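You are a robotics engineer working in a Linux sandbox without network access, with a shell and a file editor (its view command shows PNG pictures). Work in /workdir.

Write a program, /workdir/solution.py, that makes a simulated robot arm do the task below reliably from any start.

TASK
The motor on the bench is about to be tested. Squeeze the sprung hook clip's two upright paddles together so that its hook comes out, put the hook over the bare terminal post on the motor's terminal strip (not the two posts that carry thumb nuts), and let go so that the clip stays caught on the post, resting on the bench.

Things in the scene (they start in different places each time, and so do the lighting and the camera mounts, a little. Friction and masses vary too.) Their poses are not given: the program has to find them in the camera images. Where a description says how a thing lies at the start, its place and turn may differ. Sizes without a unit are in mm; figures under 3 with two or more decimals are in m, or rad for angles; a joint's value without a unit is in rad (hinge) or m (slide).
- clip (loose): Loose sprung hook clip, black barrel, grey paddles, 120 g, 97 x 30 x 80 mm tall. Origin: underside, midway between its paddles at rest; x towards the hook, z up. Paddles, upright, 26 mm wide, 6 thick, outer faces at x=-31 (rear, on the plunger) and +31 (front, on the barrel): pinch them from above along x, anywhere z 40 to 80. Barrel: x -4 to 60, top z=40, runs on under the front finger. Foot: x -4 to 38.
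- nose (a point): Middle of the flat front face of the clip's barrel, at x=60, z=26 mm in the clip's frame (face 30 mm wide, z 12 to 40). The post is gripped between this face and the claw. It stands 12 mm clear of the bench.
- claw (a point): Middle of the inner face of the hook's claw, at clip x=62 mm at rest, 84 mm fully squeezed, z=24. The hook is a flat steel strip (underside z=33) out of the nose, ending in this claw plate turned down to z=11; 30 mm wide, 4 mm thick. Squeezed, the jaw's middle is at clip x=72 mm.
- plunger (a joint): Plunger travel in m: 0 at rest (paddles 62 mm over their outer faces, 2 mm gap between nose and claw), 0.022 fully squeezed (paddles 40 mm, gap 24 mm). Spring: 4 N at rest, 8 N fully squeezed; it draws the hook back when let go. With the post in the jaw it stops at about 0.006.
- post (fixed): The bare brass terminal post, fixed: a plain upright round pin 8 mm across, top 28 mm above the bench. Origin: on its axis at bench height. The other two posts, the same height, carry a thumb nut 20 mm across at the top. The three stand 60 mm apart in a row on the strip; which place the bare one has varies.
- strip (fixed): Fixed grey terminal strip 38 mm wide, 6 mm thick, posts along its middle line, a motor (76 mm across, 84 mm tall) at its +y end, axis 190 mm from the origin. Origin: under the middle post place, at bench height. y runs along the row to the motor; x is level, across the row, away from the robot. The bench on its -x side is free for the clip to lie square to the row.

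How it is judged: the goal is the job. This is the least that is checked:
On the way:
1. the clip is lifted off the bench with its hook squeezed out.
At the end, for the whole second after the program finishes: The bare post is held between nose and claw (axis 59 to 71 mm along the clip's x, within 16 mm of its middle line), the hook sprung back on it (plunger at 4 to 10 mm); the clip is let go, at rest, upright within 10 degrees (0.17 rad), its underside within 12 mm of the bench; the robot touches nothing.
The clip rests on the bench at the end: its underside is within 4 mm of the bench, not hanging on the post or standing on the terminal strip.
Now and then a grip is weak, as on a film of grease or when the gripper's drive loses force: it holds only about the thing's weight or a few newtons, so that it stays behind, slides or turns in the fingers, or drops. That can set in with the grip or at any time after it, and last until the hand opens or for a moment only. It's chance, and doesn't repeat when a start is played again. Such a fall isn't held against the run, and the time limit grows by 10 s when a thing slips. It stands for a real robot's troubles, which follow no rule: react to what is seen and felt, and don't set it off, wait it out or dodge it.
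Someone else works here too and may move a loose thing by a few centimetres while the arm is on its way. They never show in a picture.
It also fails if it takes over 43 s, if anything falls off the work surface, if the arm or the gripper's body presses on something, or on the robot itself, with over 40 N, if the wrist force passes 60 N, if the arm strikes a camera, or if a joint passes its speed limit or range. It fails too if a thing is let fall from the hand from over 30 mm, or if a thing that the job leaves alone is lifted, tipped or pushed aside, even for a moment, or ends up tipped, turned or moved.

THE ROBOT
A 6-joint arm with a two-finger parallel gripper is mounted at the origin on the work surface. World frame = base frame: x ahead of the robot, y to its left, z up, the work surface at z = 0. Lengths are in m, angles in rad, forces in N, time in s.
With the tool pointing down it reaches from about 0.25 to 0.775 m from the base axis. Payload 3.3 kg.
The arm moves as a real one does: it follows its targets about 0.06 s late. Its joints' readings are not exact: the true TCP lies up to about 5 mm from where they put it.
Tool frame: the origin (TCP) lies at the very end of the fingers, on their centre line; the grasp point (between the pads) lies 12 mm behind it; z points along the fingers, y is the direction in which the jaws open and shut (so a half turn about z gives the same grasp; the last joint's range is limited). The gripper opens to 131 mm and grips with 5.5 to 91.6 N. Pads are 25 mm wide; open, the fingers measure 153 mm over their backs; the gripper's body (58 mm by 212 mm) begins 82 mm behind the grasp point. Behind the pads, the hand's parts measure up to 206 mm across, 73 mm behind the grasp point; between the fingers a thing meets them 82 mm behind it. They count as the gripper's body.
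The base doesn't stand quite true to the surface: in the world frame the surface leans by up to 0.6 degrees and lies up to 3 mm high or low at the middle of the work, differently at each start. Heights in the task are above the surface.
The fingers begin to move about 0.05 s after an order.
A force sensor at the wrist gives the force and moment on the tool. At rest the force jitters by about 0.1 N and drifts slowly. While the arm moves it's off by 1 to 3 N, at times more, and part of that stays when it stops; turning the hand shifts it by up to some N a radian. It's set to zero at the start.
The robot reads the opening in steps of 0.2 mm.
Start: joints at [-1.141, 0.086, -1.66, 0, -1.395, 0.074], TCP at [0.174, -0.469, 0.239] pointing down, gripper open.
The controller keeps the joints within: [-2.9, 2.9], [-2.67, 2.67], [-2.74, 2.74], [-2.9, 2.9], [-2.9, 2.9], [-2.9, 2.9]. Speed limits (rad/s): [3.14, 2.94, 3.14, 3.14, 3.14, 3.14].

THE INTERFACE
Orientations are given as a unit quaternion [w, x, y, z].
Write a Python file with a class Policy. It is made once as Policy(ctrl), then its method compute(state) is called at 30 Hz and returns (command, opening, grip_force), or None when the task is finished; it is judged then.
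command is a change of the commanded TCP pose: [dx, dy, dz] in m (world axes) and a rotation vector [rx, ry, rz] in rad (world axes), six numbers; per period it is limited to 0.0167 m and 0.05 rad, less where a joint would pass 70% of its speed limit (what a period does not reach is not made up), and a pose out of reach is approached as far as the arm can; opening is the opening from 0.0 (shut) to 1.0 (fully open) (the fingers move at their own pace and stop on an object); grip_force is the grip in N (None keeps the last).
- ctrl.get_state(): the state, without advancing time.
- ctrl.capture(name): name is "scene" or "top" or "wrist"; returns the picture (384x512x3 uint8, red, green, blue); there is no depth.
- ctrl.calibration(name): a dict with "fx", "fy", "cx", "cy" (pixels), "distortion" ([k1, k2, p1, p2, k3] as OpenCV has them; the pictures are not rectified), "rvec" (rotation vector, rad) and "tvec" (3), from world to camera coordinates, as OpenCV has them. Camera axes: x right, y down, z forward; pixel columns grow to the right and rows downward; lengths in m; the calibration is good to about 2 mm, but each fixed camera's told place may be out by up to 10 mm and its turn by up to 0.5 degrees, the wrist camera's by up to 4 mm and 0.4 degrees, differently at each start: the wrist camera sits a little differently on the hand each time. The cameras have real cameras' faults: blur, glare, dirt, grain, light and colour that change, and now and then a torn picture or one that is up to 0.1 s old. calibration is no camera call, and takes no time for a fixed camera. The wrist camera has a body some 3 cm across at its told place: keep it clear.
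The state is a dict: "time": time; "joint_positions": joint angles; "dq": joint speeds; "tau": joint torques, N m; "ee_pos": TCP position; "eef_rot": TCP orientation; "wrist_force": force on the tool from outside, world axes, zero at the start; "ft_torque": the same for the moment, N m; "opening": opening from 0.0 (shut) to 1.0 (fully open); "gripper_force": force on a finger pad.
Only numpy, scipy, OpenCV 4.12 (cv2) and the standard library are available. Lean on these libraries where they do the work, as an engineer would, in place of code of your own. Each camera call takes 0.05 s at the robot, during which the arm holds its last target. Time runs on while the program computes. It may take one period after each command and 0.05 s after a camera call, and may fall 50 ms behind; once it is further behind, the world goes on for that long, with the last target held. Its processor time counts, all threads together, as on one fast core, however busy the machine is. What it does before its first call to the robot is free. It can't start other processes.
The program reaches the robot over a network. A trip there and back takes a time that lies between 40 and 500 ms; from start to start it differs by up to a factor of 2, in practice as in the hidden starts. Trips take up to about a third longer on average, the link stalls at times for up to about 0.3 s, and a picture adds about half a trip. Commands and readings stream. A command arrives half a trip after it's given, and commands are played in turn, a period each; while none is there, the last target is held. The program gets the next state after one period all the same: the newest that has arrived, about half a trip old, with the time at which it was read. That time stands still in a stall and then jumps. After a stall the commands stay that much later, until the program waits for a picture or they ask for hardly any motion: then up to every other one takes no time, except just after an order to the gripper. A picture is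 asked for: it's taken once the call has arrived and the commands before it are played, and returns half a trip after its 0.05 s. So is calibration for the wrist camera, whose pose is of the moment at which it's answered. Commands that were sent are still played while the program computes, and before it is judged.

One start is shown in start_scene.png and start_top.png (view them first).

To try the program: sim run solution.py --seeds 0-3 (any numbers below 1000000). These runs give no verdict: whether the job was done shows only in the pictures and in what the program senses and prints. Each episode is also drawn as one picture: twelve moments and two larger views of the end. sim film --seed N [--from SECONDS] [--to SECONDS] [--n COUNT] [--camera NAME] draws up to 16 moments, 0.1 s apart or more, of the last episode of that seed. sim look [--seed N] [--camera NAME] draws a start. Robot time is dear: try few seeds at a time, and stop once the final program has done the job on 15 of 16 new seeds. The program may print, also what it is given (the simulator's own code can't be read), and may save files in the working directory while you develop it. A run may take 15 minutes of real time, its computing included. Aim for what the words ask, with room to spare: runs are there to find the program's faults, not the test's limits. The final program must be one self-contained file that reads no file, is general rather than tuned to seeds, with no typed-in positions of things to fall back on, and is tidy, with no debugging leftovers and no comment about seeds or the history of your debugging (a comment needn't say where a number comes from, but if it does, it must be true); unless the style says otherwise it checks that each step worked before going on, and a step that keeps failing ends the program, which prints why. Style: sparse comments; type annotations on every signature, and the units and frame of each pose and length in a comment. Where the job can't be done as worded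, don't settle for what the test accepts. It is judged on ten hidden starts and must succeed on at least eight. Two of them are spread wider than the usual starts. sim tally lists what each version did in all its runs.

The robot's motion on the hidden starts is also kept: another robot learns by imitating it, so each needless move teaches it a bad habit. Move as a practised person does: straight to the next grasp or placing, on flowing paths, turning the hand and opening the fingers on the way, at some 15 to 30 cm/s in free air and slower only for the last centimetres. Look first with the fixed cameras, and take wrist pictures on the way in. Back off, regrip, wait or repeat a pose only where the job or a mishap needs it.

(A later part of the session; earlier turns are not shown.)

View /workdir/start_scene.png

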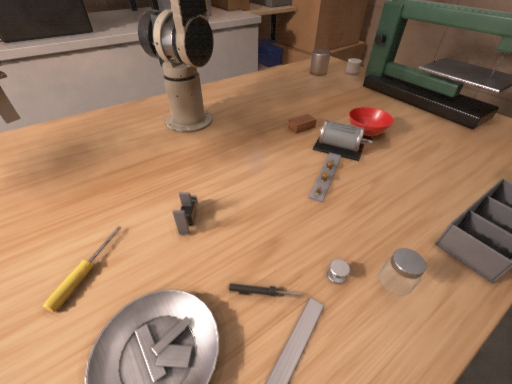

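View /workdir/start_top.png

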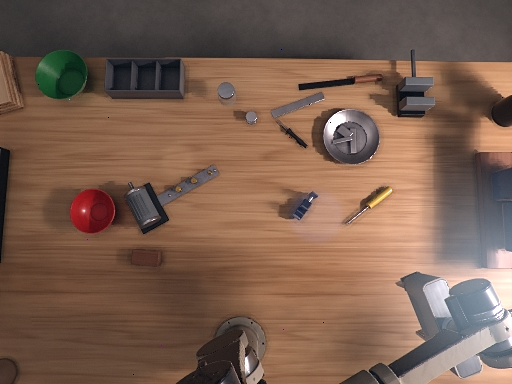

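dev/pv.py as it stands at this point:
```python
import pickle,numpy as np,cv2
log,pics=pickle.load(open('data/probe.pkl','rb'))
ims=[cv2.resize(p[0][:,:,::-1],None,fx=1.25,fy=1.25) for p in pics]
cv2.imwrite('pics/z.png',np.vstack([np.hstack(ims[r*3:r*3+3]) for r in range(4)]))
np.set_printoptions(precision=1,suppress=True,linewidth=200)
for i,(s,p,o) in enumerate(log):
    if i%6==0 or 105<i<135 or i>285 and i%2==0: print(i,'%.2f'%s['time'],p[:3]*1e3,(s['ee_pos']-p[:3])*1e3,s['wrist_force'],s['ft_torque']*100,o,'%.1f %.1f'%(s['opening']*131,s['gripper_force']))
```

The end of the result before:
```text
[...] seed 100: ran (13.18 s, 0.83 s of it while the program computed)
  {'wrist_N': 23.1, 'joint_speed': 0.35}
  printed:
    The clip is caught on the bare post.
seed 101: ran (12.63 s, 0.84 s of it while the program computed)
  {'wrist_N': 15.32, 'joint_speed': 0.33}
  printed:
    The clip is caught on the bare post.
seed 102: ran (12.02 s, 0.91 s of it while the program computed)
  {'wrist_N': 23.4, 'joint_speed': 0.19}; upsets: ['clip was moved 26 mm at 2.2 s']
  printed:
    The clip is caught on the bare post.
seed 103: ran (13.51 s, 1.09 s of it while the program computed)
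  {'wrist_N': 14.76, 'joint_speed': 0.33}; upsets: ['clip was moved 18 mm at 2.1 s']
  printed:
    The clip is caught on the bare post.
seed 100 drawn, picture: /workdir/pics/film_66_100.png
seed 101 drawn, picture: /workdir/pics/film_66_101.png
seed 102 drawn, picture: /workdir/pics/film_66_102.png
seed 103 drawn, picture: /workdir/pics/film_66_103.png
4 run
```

```bash
cd /workdir; for r in 104-107 108-111 112-115; do sim run solution.py --seeds $r | sed 's/peaks.*limit): //' | grep -v 'drawn\|printed:'; done
cat > dev/ends.py <<'E'
import cv2,glob,sys,os,numpy as np
T=[]
for i in sys.argv[1:]:
    im=cv2.imread(max(glob.glob(f'pics/film_*_{i}.png'),key=os.path.getmtime))[675:1035,80:560].copy();cv2.putText(im,i,(400,25),0,.8,(255,0,0),2);T.append(im)
cv2.imwrite('pics/z.png',np.vstack([np.hstack(T[r:r+4]) for r in range(0,len(T),4)]))
E
python3 dev/ends.py $(seq 100 115)
```

View /workdir/pics/z.png

```text
seed 104: ran (11.9 s, 0.93 s of it while the program computed)
  {'wrist_N': 17.31, 'joint_speed': 0.19}
    The clip is caught on the bare post.
seed 105: ran (12.46 s, 1.18 s of it while the program computed)
  {'wrist_N': 24.72, 'joint_speed': 0.3}; upsets: ['clip was moved 29 mm at 2.5 s']
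    The clip is caught on the bare post.
seed 106: ran (12.08 s, 0.93 s of it while the program computed)
  {'wrist_N': 19.71, 'joint_speed': 0.28}
    The clip is caught on the bare post.
seed 107: ran (12.42 s, 0.92 s of it while the program computed)
  {'wrist_N': 24.04, 'joint_speed': 0.25}
    The clip is caught on the bare post.
4 run
seed 108: ran (11.85 s, 0.89 s of it while the program computed)
  {'wrist_N': 17.17, 'joint_speed': 0.31}; upsets: ['clip was moved 27 mm at 2.1 s']
    The clip is caught on the bare post.
seed 109: ran (13.19 s, 0.85 s of it while the program computed)
  {'wrist_N': 22.23, 'joint_speed': 0.31}
    The clip is caught on the bare post.
seed 110: ran (13.59 s, 0.87 s of it while the program computed)
  {'wrist_N': 14.31, 'joint_speed': 0.39}
    The clip is caught on the bare post.
seed 111: ran (12.91 s, 0.84 s of it while the program computed)
  {'wrist_N': 23.8, 'joint_speed': 0.55}
    The clip is caught on the bare post.
4 run
seed 112: ran (13.77 s, 0.88 s of it while the program computed)
  {'wrist_N': 14.57, 'joint_speed': 0.37}
    The clip is caught on the bare post.
seed 113: ran (12.17 s, 0.88 s of it while the program computed)
  {'wrist_N': 16.93, 'joint_speed': 0.57}
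    The clip is caught on the bare post.
seed 114: ran (13.17 s, 0.88 s of it while the program computed)
  {'wrist_N': 14.87, 'joint_speed': 0.4}
    The clip is caught on the bare post.
seed 115: ran (12.25 s, 0.88 s of it while the program computed)
  {'wrist_N': 30.93, 'joint_speed': 0.21}
    The clip is caught on the bare post.
4 run
```

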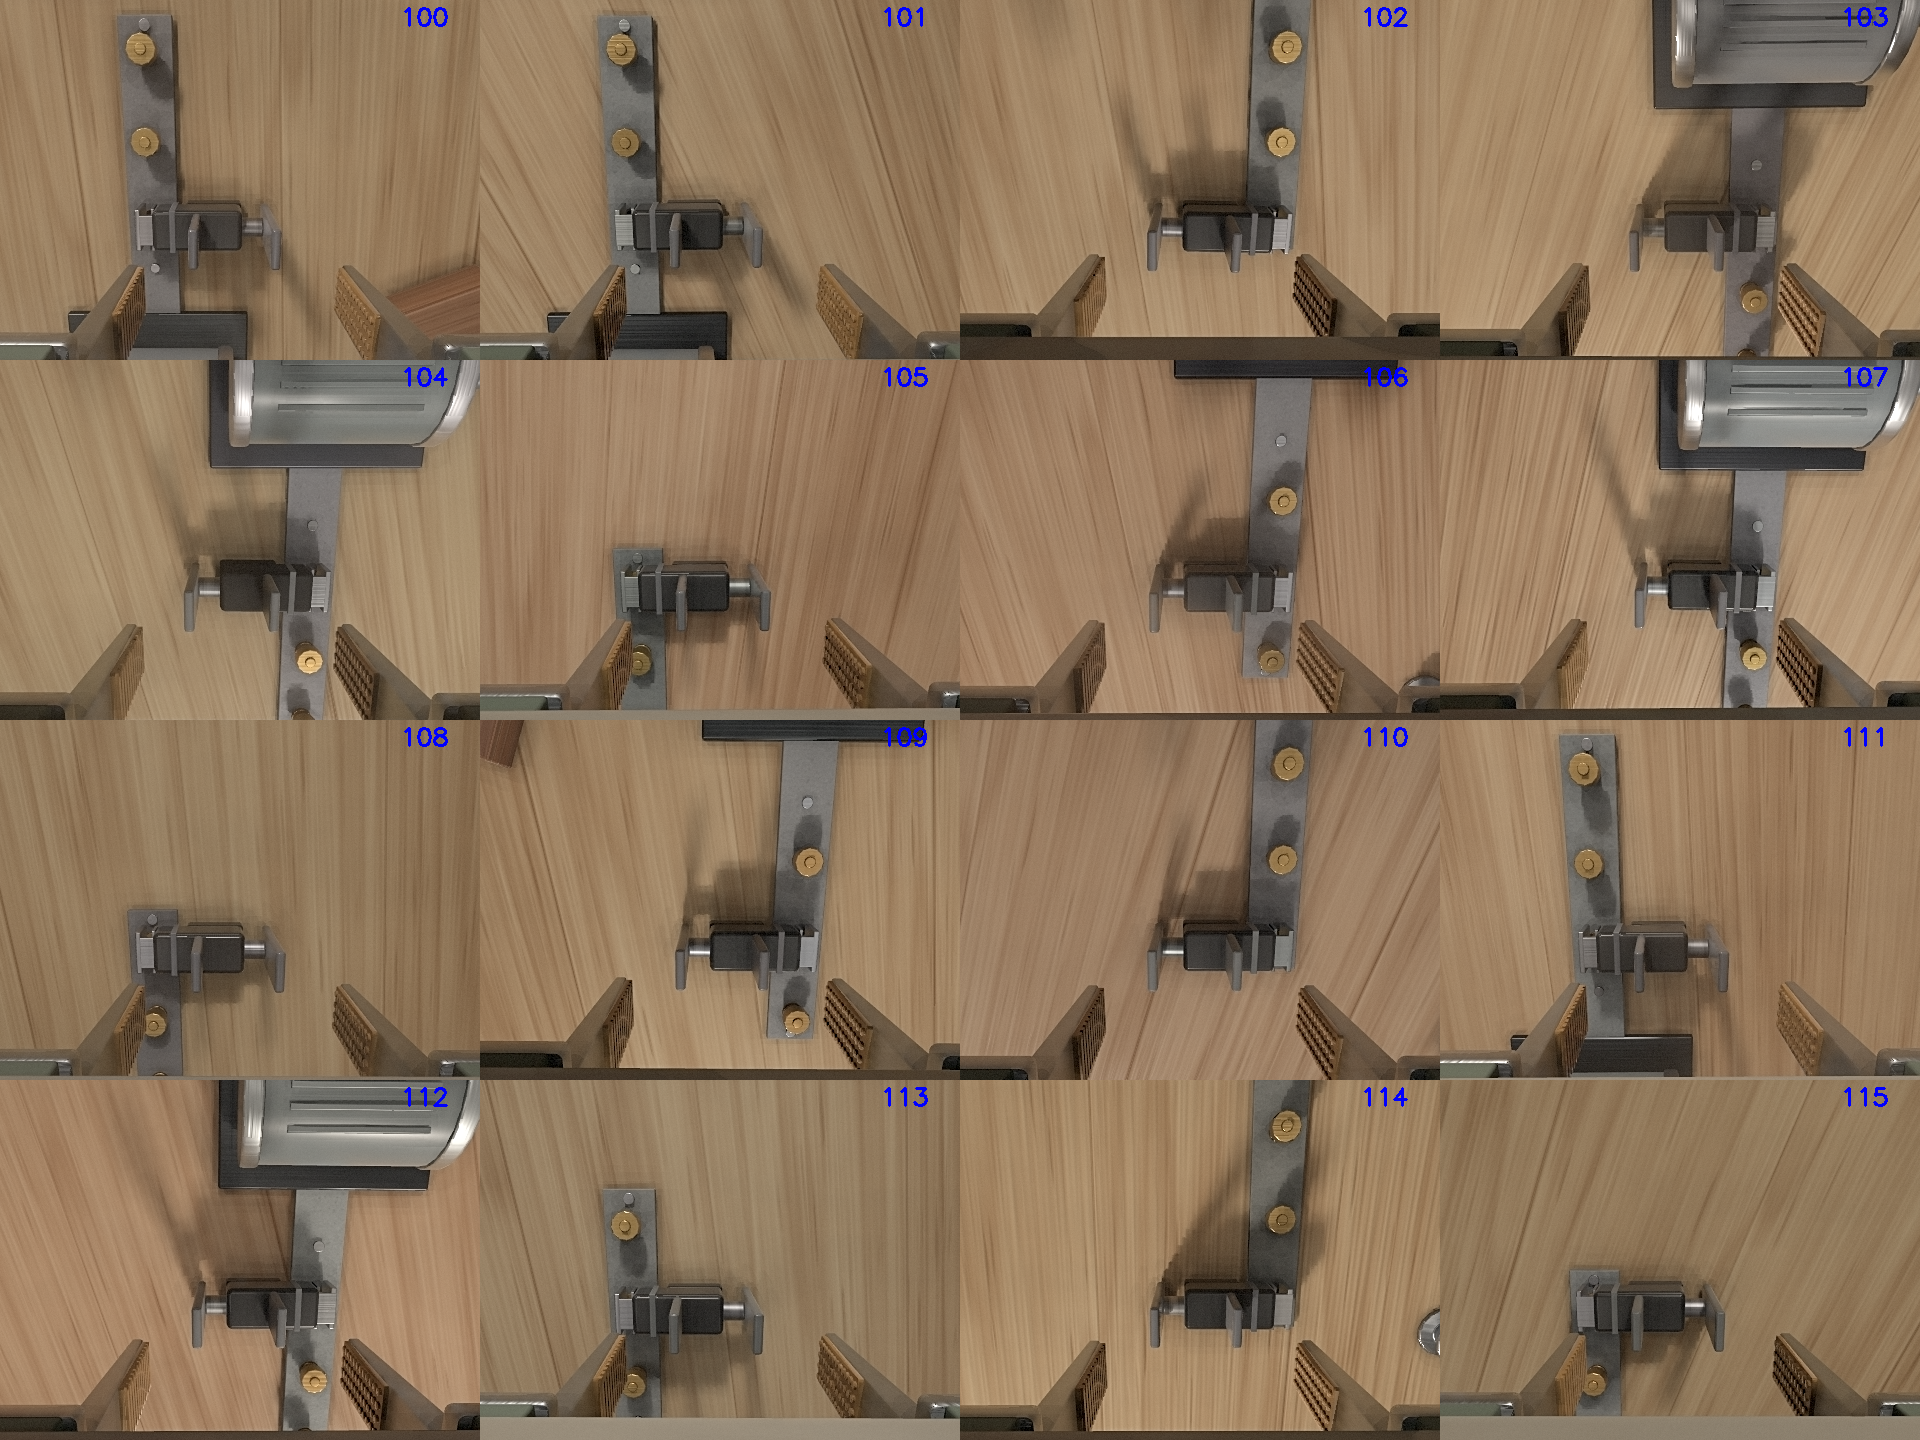

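```bash
cd /workdir; sed -n '520,$p' solution.py; python3 - <<'E'
import ast
t=ast.parse(open('/workdir/solution.py').read())
print('unannotated:',[f.name for f in ast.walk(t) if isinstance(f,ast.FunctionDef) and (f.returns is None or any(a.annotation is None and a.arg!='self' for a in f.args.args))])
E
grep -nE 'seed|pickle|open\(|global |lifted' solution.py; sim tally | cut -c1-170 | tail -12
```

```text


def find_held(view: View, model: Model, expected: Array) -> Match:
    """Find the clip in the hand; a slip is believed only if it explains the picture much better."""
    def rated(pose: Array) -> Match:
        return view.match(model, [pose], 1, COARSE)[0], pose

    explained, steady = view.match(model, [expected], 6, FINE, any_shade=True)
    if (match := rated(steady))[0] > 0.55:
        return match
    cases = [(1.25 * explained, steady)]
    for slide in (0.002, 0.011, 0.02):
        slips = [expected @ slipped(slide, roll) for roll in np.linspace(-0.45, 0.45, 7)]
        _, pose = view.match(model, slips, 3, COARSE, any_shade=True)
        cases.append(view.refine(model, pose, [slipped(0.003, 0), slipped(0, 0.05)]))
    return rated(best(cases)[1])


def bare_evidence(view: View, strip: Array, shrink: int) -> Array:
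    """For each post, how well the picture is explained if it is the bare one, as a share of the best."""
    scores = np.array([view.match(model, [strip], 3, shrink, any_shade=True)[0] for model in STRIPS])
    return scores / scores.max()


class Policy:
    def __init__(self, ctrl: Any) -> None:
        self.ctrl = ctrl
        self.arm = Arm(ctrl, ctrl.get_state())
        self.home = self.arm.stance  # leaves the fixed cameras a clear view
        self.overview: View | None = None  # the top camera's picture, with the clip screened off
        self.clip = self.strip = np.eye(4)  # poses, as last known
        self.grip = np.eye(4)  # pose of the squeezed clip in the tool frame
        self.bareness = np.zeros(3)  # evidence for each post
        self.rests = RESTS[:1]  # the ways in which the clip may be lying
        self.side = 1
        self.touched = False  # the hand has been down at the clip
        self.placed = False  # the clip was let go at the post, after it was felt to meet the bench
        self.caught = False
        self.steps = self.run()

    def compute(self, state: dict[str, Any]) -> Command | None:
        self.arm.state = state
        if self.squeezed():
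            self.clip = self.on_bench(self.arm.tool @ self.grip)
        try:
            return next(self.steps, None)
        except Failure as failure:
            print(f"Giving up: {failure}.")
            return None

    def run(self) -> Steps:
        self.survey_bench(with_strip=True)
        yield from self.reach_clip()
        for _ in range(ATTEMPTS):
            try:
                if not self.squeezed():
                    yield from self.pinch()
                if abs(self.slant) > 0.5:
                    yield from self.set_down()
                else:
                    yield from self.carry()
                    yield from self.hook_on()
            except Mishap as mishap:
                print(f"At {self.arm.state['time']:.1f} s {mishap}.")
                yield from self.recover()
            if not self.squeezed():
                yield from self.reach_clip()
                if self.caught:
                    print("The clip is caught on the bare post.")
                    return
        raise Failure(f"the clip is not on the post after {ATTEMPTS} attempts")

    @property
    def bare(self) -> int:
        return int(np.argmax(self.bareness))

    @property
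    def goal(self) -> Array:
        """The clip's pose on the bench, square to the row, with the bare post in the middle of its open jaw."""
        return self.strip @ make_pose((-JAW_X, POST_YS[self.bare], 0))

    @property
    def slant(self) -> float:
        """The lean of the hand at which the held clip is upright."""
        return float(np.arctan2(self.grip[0, 2], -self.grip[2, 2]))

    def on_bench(self, pose: Array) -> Array:
        return make_pose([*pose[:2, 3], self.strip[2, 3]], heading(pose))

    def holding(self) -> bool:
        return self.arm.ordered_gap == SHUT_GAP and SHUT_GAP + 0.008 < self.arm.gap < PADDLE_SPAN + 0.004

    def squeezed(self) -> bool:
        return self.holding() and abs(self.arm.gap - (PADDLE_SPAN - STROKE)) < 0.003

    def at_post(self, tolerance: float) -> bool:
        """Whether the bare post is across the hook, and within tolerance (m) of where the shut jaw would hold it."""
        post = apply(np.linalg.inv(self.clip) @ self.goal, (JAW_X, 0, 0))  # clip frame
        upright = abs(roll_of(self.clip)) < 1
        return self.touched and upright and abs(post[0] - CAUGHT_X) < tolerance and abs(post[1]) < 0.014

    # ---- seeing

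    def fixed_view(self, name: str) -> View:
        calibration = self.ctrl.calibration(name)
        return View(self.ctrl.capture(name), calibration, camera_pose(calibration))

    def survey_bench(self, with_strip: bool) -> None:
        for _ in range(3):
            top, scene = self.fixed_view("top"), self.fixed_view("scene")
            if with_strip:
                score, strip = survey(top, scene, RIG, np.eye(4), np.linspace(-1.5, 1.5, 21), 2)
                if score < 0.4:
                    continue
                _, self.strip = top.match(RIG, turned(RIG, strip, np.linspace(-0.02, 0.02, 3)), 3, 1)
                _, from_side = scene.match(RIG, [self.strip], 12, 1)
                self.bareness = bare_evidence(top, self.strip, 1) + bare_evidence(scene, from_side, 1)
            score, self.clip = best(survey(top, scene, FREE_CLIP, rest, ALL_ROUND, 1) for rest in self.rests)
            if score > 0.27:
                top.screen([apply(self.clip, part.corners) for part in FREE_CLIP])
                self.overview = top
                return
        raise Failure("the fixed cameras do not show the clip and the terminal strip")

    def see_resting_clip(self) -> Steps:
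        for _ in range(2):
            view = yield from self.arm.look()
            model = CAUGHT_CLIP if self.at_post(0.025) else FREE_CLIP
            score, pose = best(find_resting(view, model, self.on_bench(self.clip) @ rest, ALL_ROUND, 27)
                               for rest in self.rests)
            stray = self.touched and np.linalg.norm((pose - self.clip)[:2, 3]) > 0.025
            if score > (0.45 if stray else 0.25):
                self.clip = pose
                if not self.touched:  # the clip's apparent size tells the height of the bench
                    _, self.clip = view.refine(model, pose, [make_pose((0, 0, 0.0022))])
                    self.strip[2, 3] = self.clip[2, 3]
                elif self.at_post(0.025):
                    self.check_catch(view)
                return True
        return False

    def check_catch(self, view: View) -> None:
        """Tell a clip whose hook is held out by the post from one that lies beside it or is perched on it."""
        cases = [(CAUGHT_CLIP, self.clip), (FREE_CLIP, self.clip), (FREE_CLIP, self.clip @ PERCHED)]
        matches = [view.match(model, [pose], 6, FINE, any_shade=True) for model, pose in cases]
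        _, self.clip = best(matches)
        self.caught = self.placed and best(matches) is matches[0] and self.at_post(0.008)

    def see_held_clip(self, view: View, in_doubt: bool) -> bool:
        travel = PADDLE_SPAN - self.arm.gap
        model = clip_model(travel)
        slack = make_pose(((STROKE - travel) / 2, 0, 0))  # the barrel moves forward as the paddles part
        expected = self.arm.tool @ self.grip @ slack
        score, pose = find_held(view, model, expected)
        if score < (0.35 if in_doubt or not np.allclose(pose[2], expected[2], atol=1e-4) else 0.15):
            return False
        self.grip = np.linalg.inv(self.arm.tool) @ pose @ np.linalg.inv(slack)
        view.screen([apply(pose, part.corners) for part in model])
        return True

    def see_strip(self, view: View) -> bool:
        score, pose = find_resting(view, STRIPS[self.bare], self.strip, np.linspace(-0.03, 0.03, 3), 10)
        if score < 0.15:
            return False
        self.strip = pose
        self.bareness += bare_evidence(view, pose, FINE)
        return True

    # ---- acting

    def choose_side(self) -> None:
        """Take the clip the way round that needs least turning and keeps the last joint off its stops."""
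        def cost(side: int) -> float:
            pick, place = pinch_stance(self.clip, side), pinch_stance(self.goal, side)
            strain = [max(abs(wrist_angle(stance)) - WRIST_RANGE + 0.1, 0) for stance in (pick, place)]
            return abs(pick[3] - self.arm.stance[3]) + abs(place[3] - pick[3]) + 100 * strain[0] + 200 * strain[1]

        self.side = min((1, -1), key=cost)

    def astride(self) -> bool:
        """Whether the fingers are already down on either side of the paddles."""
        offset = self.arm.stance - pinch_stance(self.clip, self.side)
        return np.hypot(*offset[:2]) < 0.018 and offset[2] < 0.025 and np.hypot(*offset[3:]) < 0.3

    def reach_clip(self) -> Steps:
        """Bring the open hand over the clip and find it with the wrist camera."""
        arm, misses = self.arm, 0
        arm.ordered_gap = OPEN_GAP
        self.choose_side()
        for _ in range(5):
            hover = pinch_stance(self.clip, self.side)
            hover[[2, 4]] = self.strip[2, 3] + HOVER, 0
            rise = hover[2] - arm.stance[2]
            if not self.astride() or abs(arm.stance[4]) > 0.05:
                yield from arm.glide([(raised(arm.stance, max(rise - 0.02, 0)), EASY), (hover, FAST)])
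            elif self.at_post(0.025):
                yield from arm.glide([(raised(arm.stance, rise), EASY)])
            if (yield from self.see_resting_clip()):
                self.choose_side()
                offset = pinch_stance(self.clip, self.side) - arm.stance
                if self.caught or (np.hypot(*offset[:2]) < 0.06 and abs(offset[3]) < 0.8):
                    return
            elif (misses := misses + 1) < 3:
                yield from arm.glide([(raised(arm.stance, 0.06), EASY), (self.home, FAST)])
                self.survey_bench(with_strip=False)
                self.choose_side()
            else:
                break
        raise Failure("the wrist camera does not find the clip")

    def pinch(self) -> Steps:
        arm = self.arm
        self.touched, self.placed = True, False
        stance, unloaded = pinch_stance(self.clip, self.side), arm.upward_force
        way_in = [] if self.astride() else [(raised(stance, 0.055), EASY), (raised(stance, 0.015), 0.12)]
        if (yield from arm.glide([*way_in, (stance, SLOW)], lambda: arm.upward_force - unloaded > 10)):
            yield from arm.ease_off()
            yield from arm.glide([(raised(arm.stance, 0.05), EASY)])
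            raise Mishap("the fingers met something on the way down")
        tips = apply(np.linalg.inv(self.clip), stance[:3]) + (STROKE / 2, 0, 0)  # clip frame, once squeezed
        seated = make_pose(stance[:3], stance[3] - self.side * np.pi / 2, roll_of(self.clip)) @ make_pose(-tips)
        self.grip = np.linalg.inv(tool_pose(stance)) @ seated
        arm.ordered_gap = SHUT_GAP
        if not (yield from arm.wait(1.5, lambda: self.squeezed() and arm.state["gripper_force"] > 0.6 * GRIP)):
            yield from arm.let_go()
            raise Mishap("the paddles did not squeeze shut")

    def stance_for(self, clip: Array) -> Array:
        """The stance that stands the held clip upright with its jaw where the given pose has it."""
        stance = pinch_stance(clip, self.side)
        stance[4] = self.slant if abs(self.slant) > 0.07 else 0.0
        jaw = (JAW_X, 0, 0.024)  # clip frame
        stance[:3] += apply(clip, jaw) - apply(tool_pose(stance) @ self.grip, jaw)
        return stance

    def carry(self) -> Steps:
        """Stop just short of the post, where one picture shows both it and the hook, and measure both."""
        arm = self.arm
        for _ in range(3):
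            bare = self.bare
            short = (-0.04, -0.025, CARRY) if self.side > 0 else (-0.055, 0, CARRY)  # goal frame
            stance = self.stance_for(self.goal @ make_pose(short))
            lift = raised(arm.stance, max(stance[2] - arm.stance[2], 0))
            if (yield from arm.glide([(lift, EASY), (stance, FAST)], lambda: not self.squeezed())):
                raise Mishap("the grip gave way")
            view = yield from arm.look()
            if not self.squeezed():
                raise Mishap("the grip gave way")
            if not self.see_held_clip(view, in_doubt=False):
                raise Mishap("the clip does not show where the hand should hold it")
            if self.see_strip(view) and bare == self.bare:
                return
        yield from self.set_down()
        raise Failure("the wrist camera does not show the bare post")

    def hook_on(self) -> Steps:
        stance = self.stance_for(self.goal)
        height = yield from self.arm.touch_down(stance, [(raised(stance, 0.033), EASY)], lambda: not self.squeezed())
        if not self.squeezed():
            raise Mishap("the grip gave way")
        if height > 0.009:
            raise Mishap("the clip stopped short of the bench")
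        yield from self.arm.let_go()
        self.placed = True
        self.clip = self.goal @ make_pose((JAW_X - CAUGHT_X, 0, 0))

    def set_down(self) -> Steps:
        """Stand the held clip on the nearest free patch of bench and let go."""
        held = self.arm.tool @ self.grip
        place = self.on_bench(held)
        in_place = held[2, 3] - place[2, 3] < 0.01 and abs(roll_of(held)) < 0.2
        if not in_place:
            centre = apply(place, (0.02, 0, 0))
            place[:3, 3] += nearest_free_place(self.overview, centre) - centre
        stance = self.stance_for(place)
        level = max(self.arm.stance[2], stance[2] + (0 if in_place else 0.02))
        way_in = [(raised(point, level - point[2]), EASY) for point in (self.arm.stance, stance)]
        yield from self.arm.touch_down(stance, way_in, lambda: not self.holding())
        if self.holding():
            yield from self.arm.let_go()
            self.clip = place

    def recover(self) -> Steps:
        """After a mishap, end up with the clip either firmly held or on the bench and out of the hand."""
        arm = self.arm
        self.rests = RESTS
        if self.holding():
            view = yield from arm.look()
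            if self.holding() and not (self.see_held_clip(view, in_doubt=True) and self.squeezed()):
                yield from self.set_down()
        if arm.ordered_gap == SHUT_GAP and not self.holding() and arm.stance[2] < PINCH_Z + 0.04:
            yield from arm.glide([(raised(arm.stance, PINCH_Z + 0.05 - arm.stance[2]), EASY)])  # clear, then open
unannotated: []
version 9, dev/logged.py: 10 runs, on seeds 11,14-22; peak wrist force 28 N, highest fall 0 mm, largest shift of a thing to be left alone 0 mm
version 10, dev/logged.py: 1 runs, on seeds 11; peak wrist force 30 N, highest fall 4 mm, largest shift of a thing to be left alone 0 mm
version 11, dev/logged.py: 1 runs, on seeds 22; peak wrist force 17 N, highest fall 2 mm, largest shift of a thing to be left alone 0 mm
version 12, dev/logged.py: 1 runs, on seeds 23; peak wrist force 19 N, highest fall 0 mm, largest shift of a thing to be left alone 0 mm
version 13, dev/logged.py: 1 runs, on seeds 24; peak wrist force 31 N, highest fall 0 mm, largest shift of a thing to be left alone 0 mm
version 14, dev/logged.py: 1 runs, on seeds 25; peak wrist force 29 N, highest fall 2 mm, largest shift of a thing to be left alone 0 mm
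version 15, dev/logged.py: 1 runs, on seeds 26; peak wrist force 33 N, highest fall 0 mm, largest shift of a thing to be left alone 0 mm
version 16, dev/logged.py: 1 runs, on seeds 24; peak wrist force 8 N, highest fall 0 mm, largest shift of a thing to be left alone 0 mm
version 17, dev/logged.py: 1 runs, on seeds 25; peak wrist force 39 N, highest fall 3 mm, largest shift of a thing to be left alone 0 mm
version 18, dev/logged.py: 1 runs, on seeds 27; peak wrist force 22 N, highest fall 0 mm, largest shift of a thing to be left alone 0 mm
version 19, dev/logged.py: 1 runs, on seeds 28; peak wrist force 14 N, highest fall 0 mm, largest shift of a thing to be left alone 0 mm
version 20, solution.py as it stands: 16 runs, on seeds 100-115; peak wrist force 31 N, highest fall 0 mm, largest shift of a thing to be left alone 0 mm
```

```bash
cd /workdir; sim tally | cut -c1-240 | sed -n '1,10p;$p'
```

```text
versions 1-8: 42 runs
version 9, dev/logged.py: 10 runs, on seeds 11,14-22; peak wrist force 28 N, highest fall 0 mm, largest shift of a thing to be left alone 0 mm
version 10, dev/logged.py: 1 runs, on seeds 11; peak wrist force 30 N, highest fall 4 mm, largest shift of a thing to be left alone 0 mm
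version 11, dev/logged.py: 1 runs, on seeds 22; peak wrist force 17 N, highest fall 2 mm, largest shift of a thing to be left alone 0 mm
version 12, dev/logged.py: 1 runs, on seeds 23; peak wrist force 19 N, highest fall 0 mm, largest shift of a thing to be left alone 0 mm
version 13, dev/logged.py: 1 runs, on seeds 24; peak wrist force 31 N, highest fall 0 mm, largest shift of a thing to be left alone 0 mm
version 14, dev/logged.py: 1 runs, on seeds 25; peak wrist force 29 N, highest fall 2 mm, largest shift of a thing to be left alone 0 mm
version 15, dev/logged.py: 1 runs, on seeds 26; peak wrist force 33 N, highest fall 0 mm, largest shift of a thing to be left alone 0 mm
version 16, dev/logged.py: 1 runs, on seeds 24; peak wrist force 8 N, highest fall 0 mm, largest shift of a thing to be left alone 0 mm
version 17, dev/logged.py: 1 runs, on seeds 25; peak wrist force 39 N, highest fall 3 mm, largest shift of a thing to be left alone 0 mm
version 20, solution.py as it stands: 16 runs, on seeds 100-115; peak wrist force 31 N, highest fall 0 mm, largest shift of a thing to be left alone 0 mm
```

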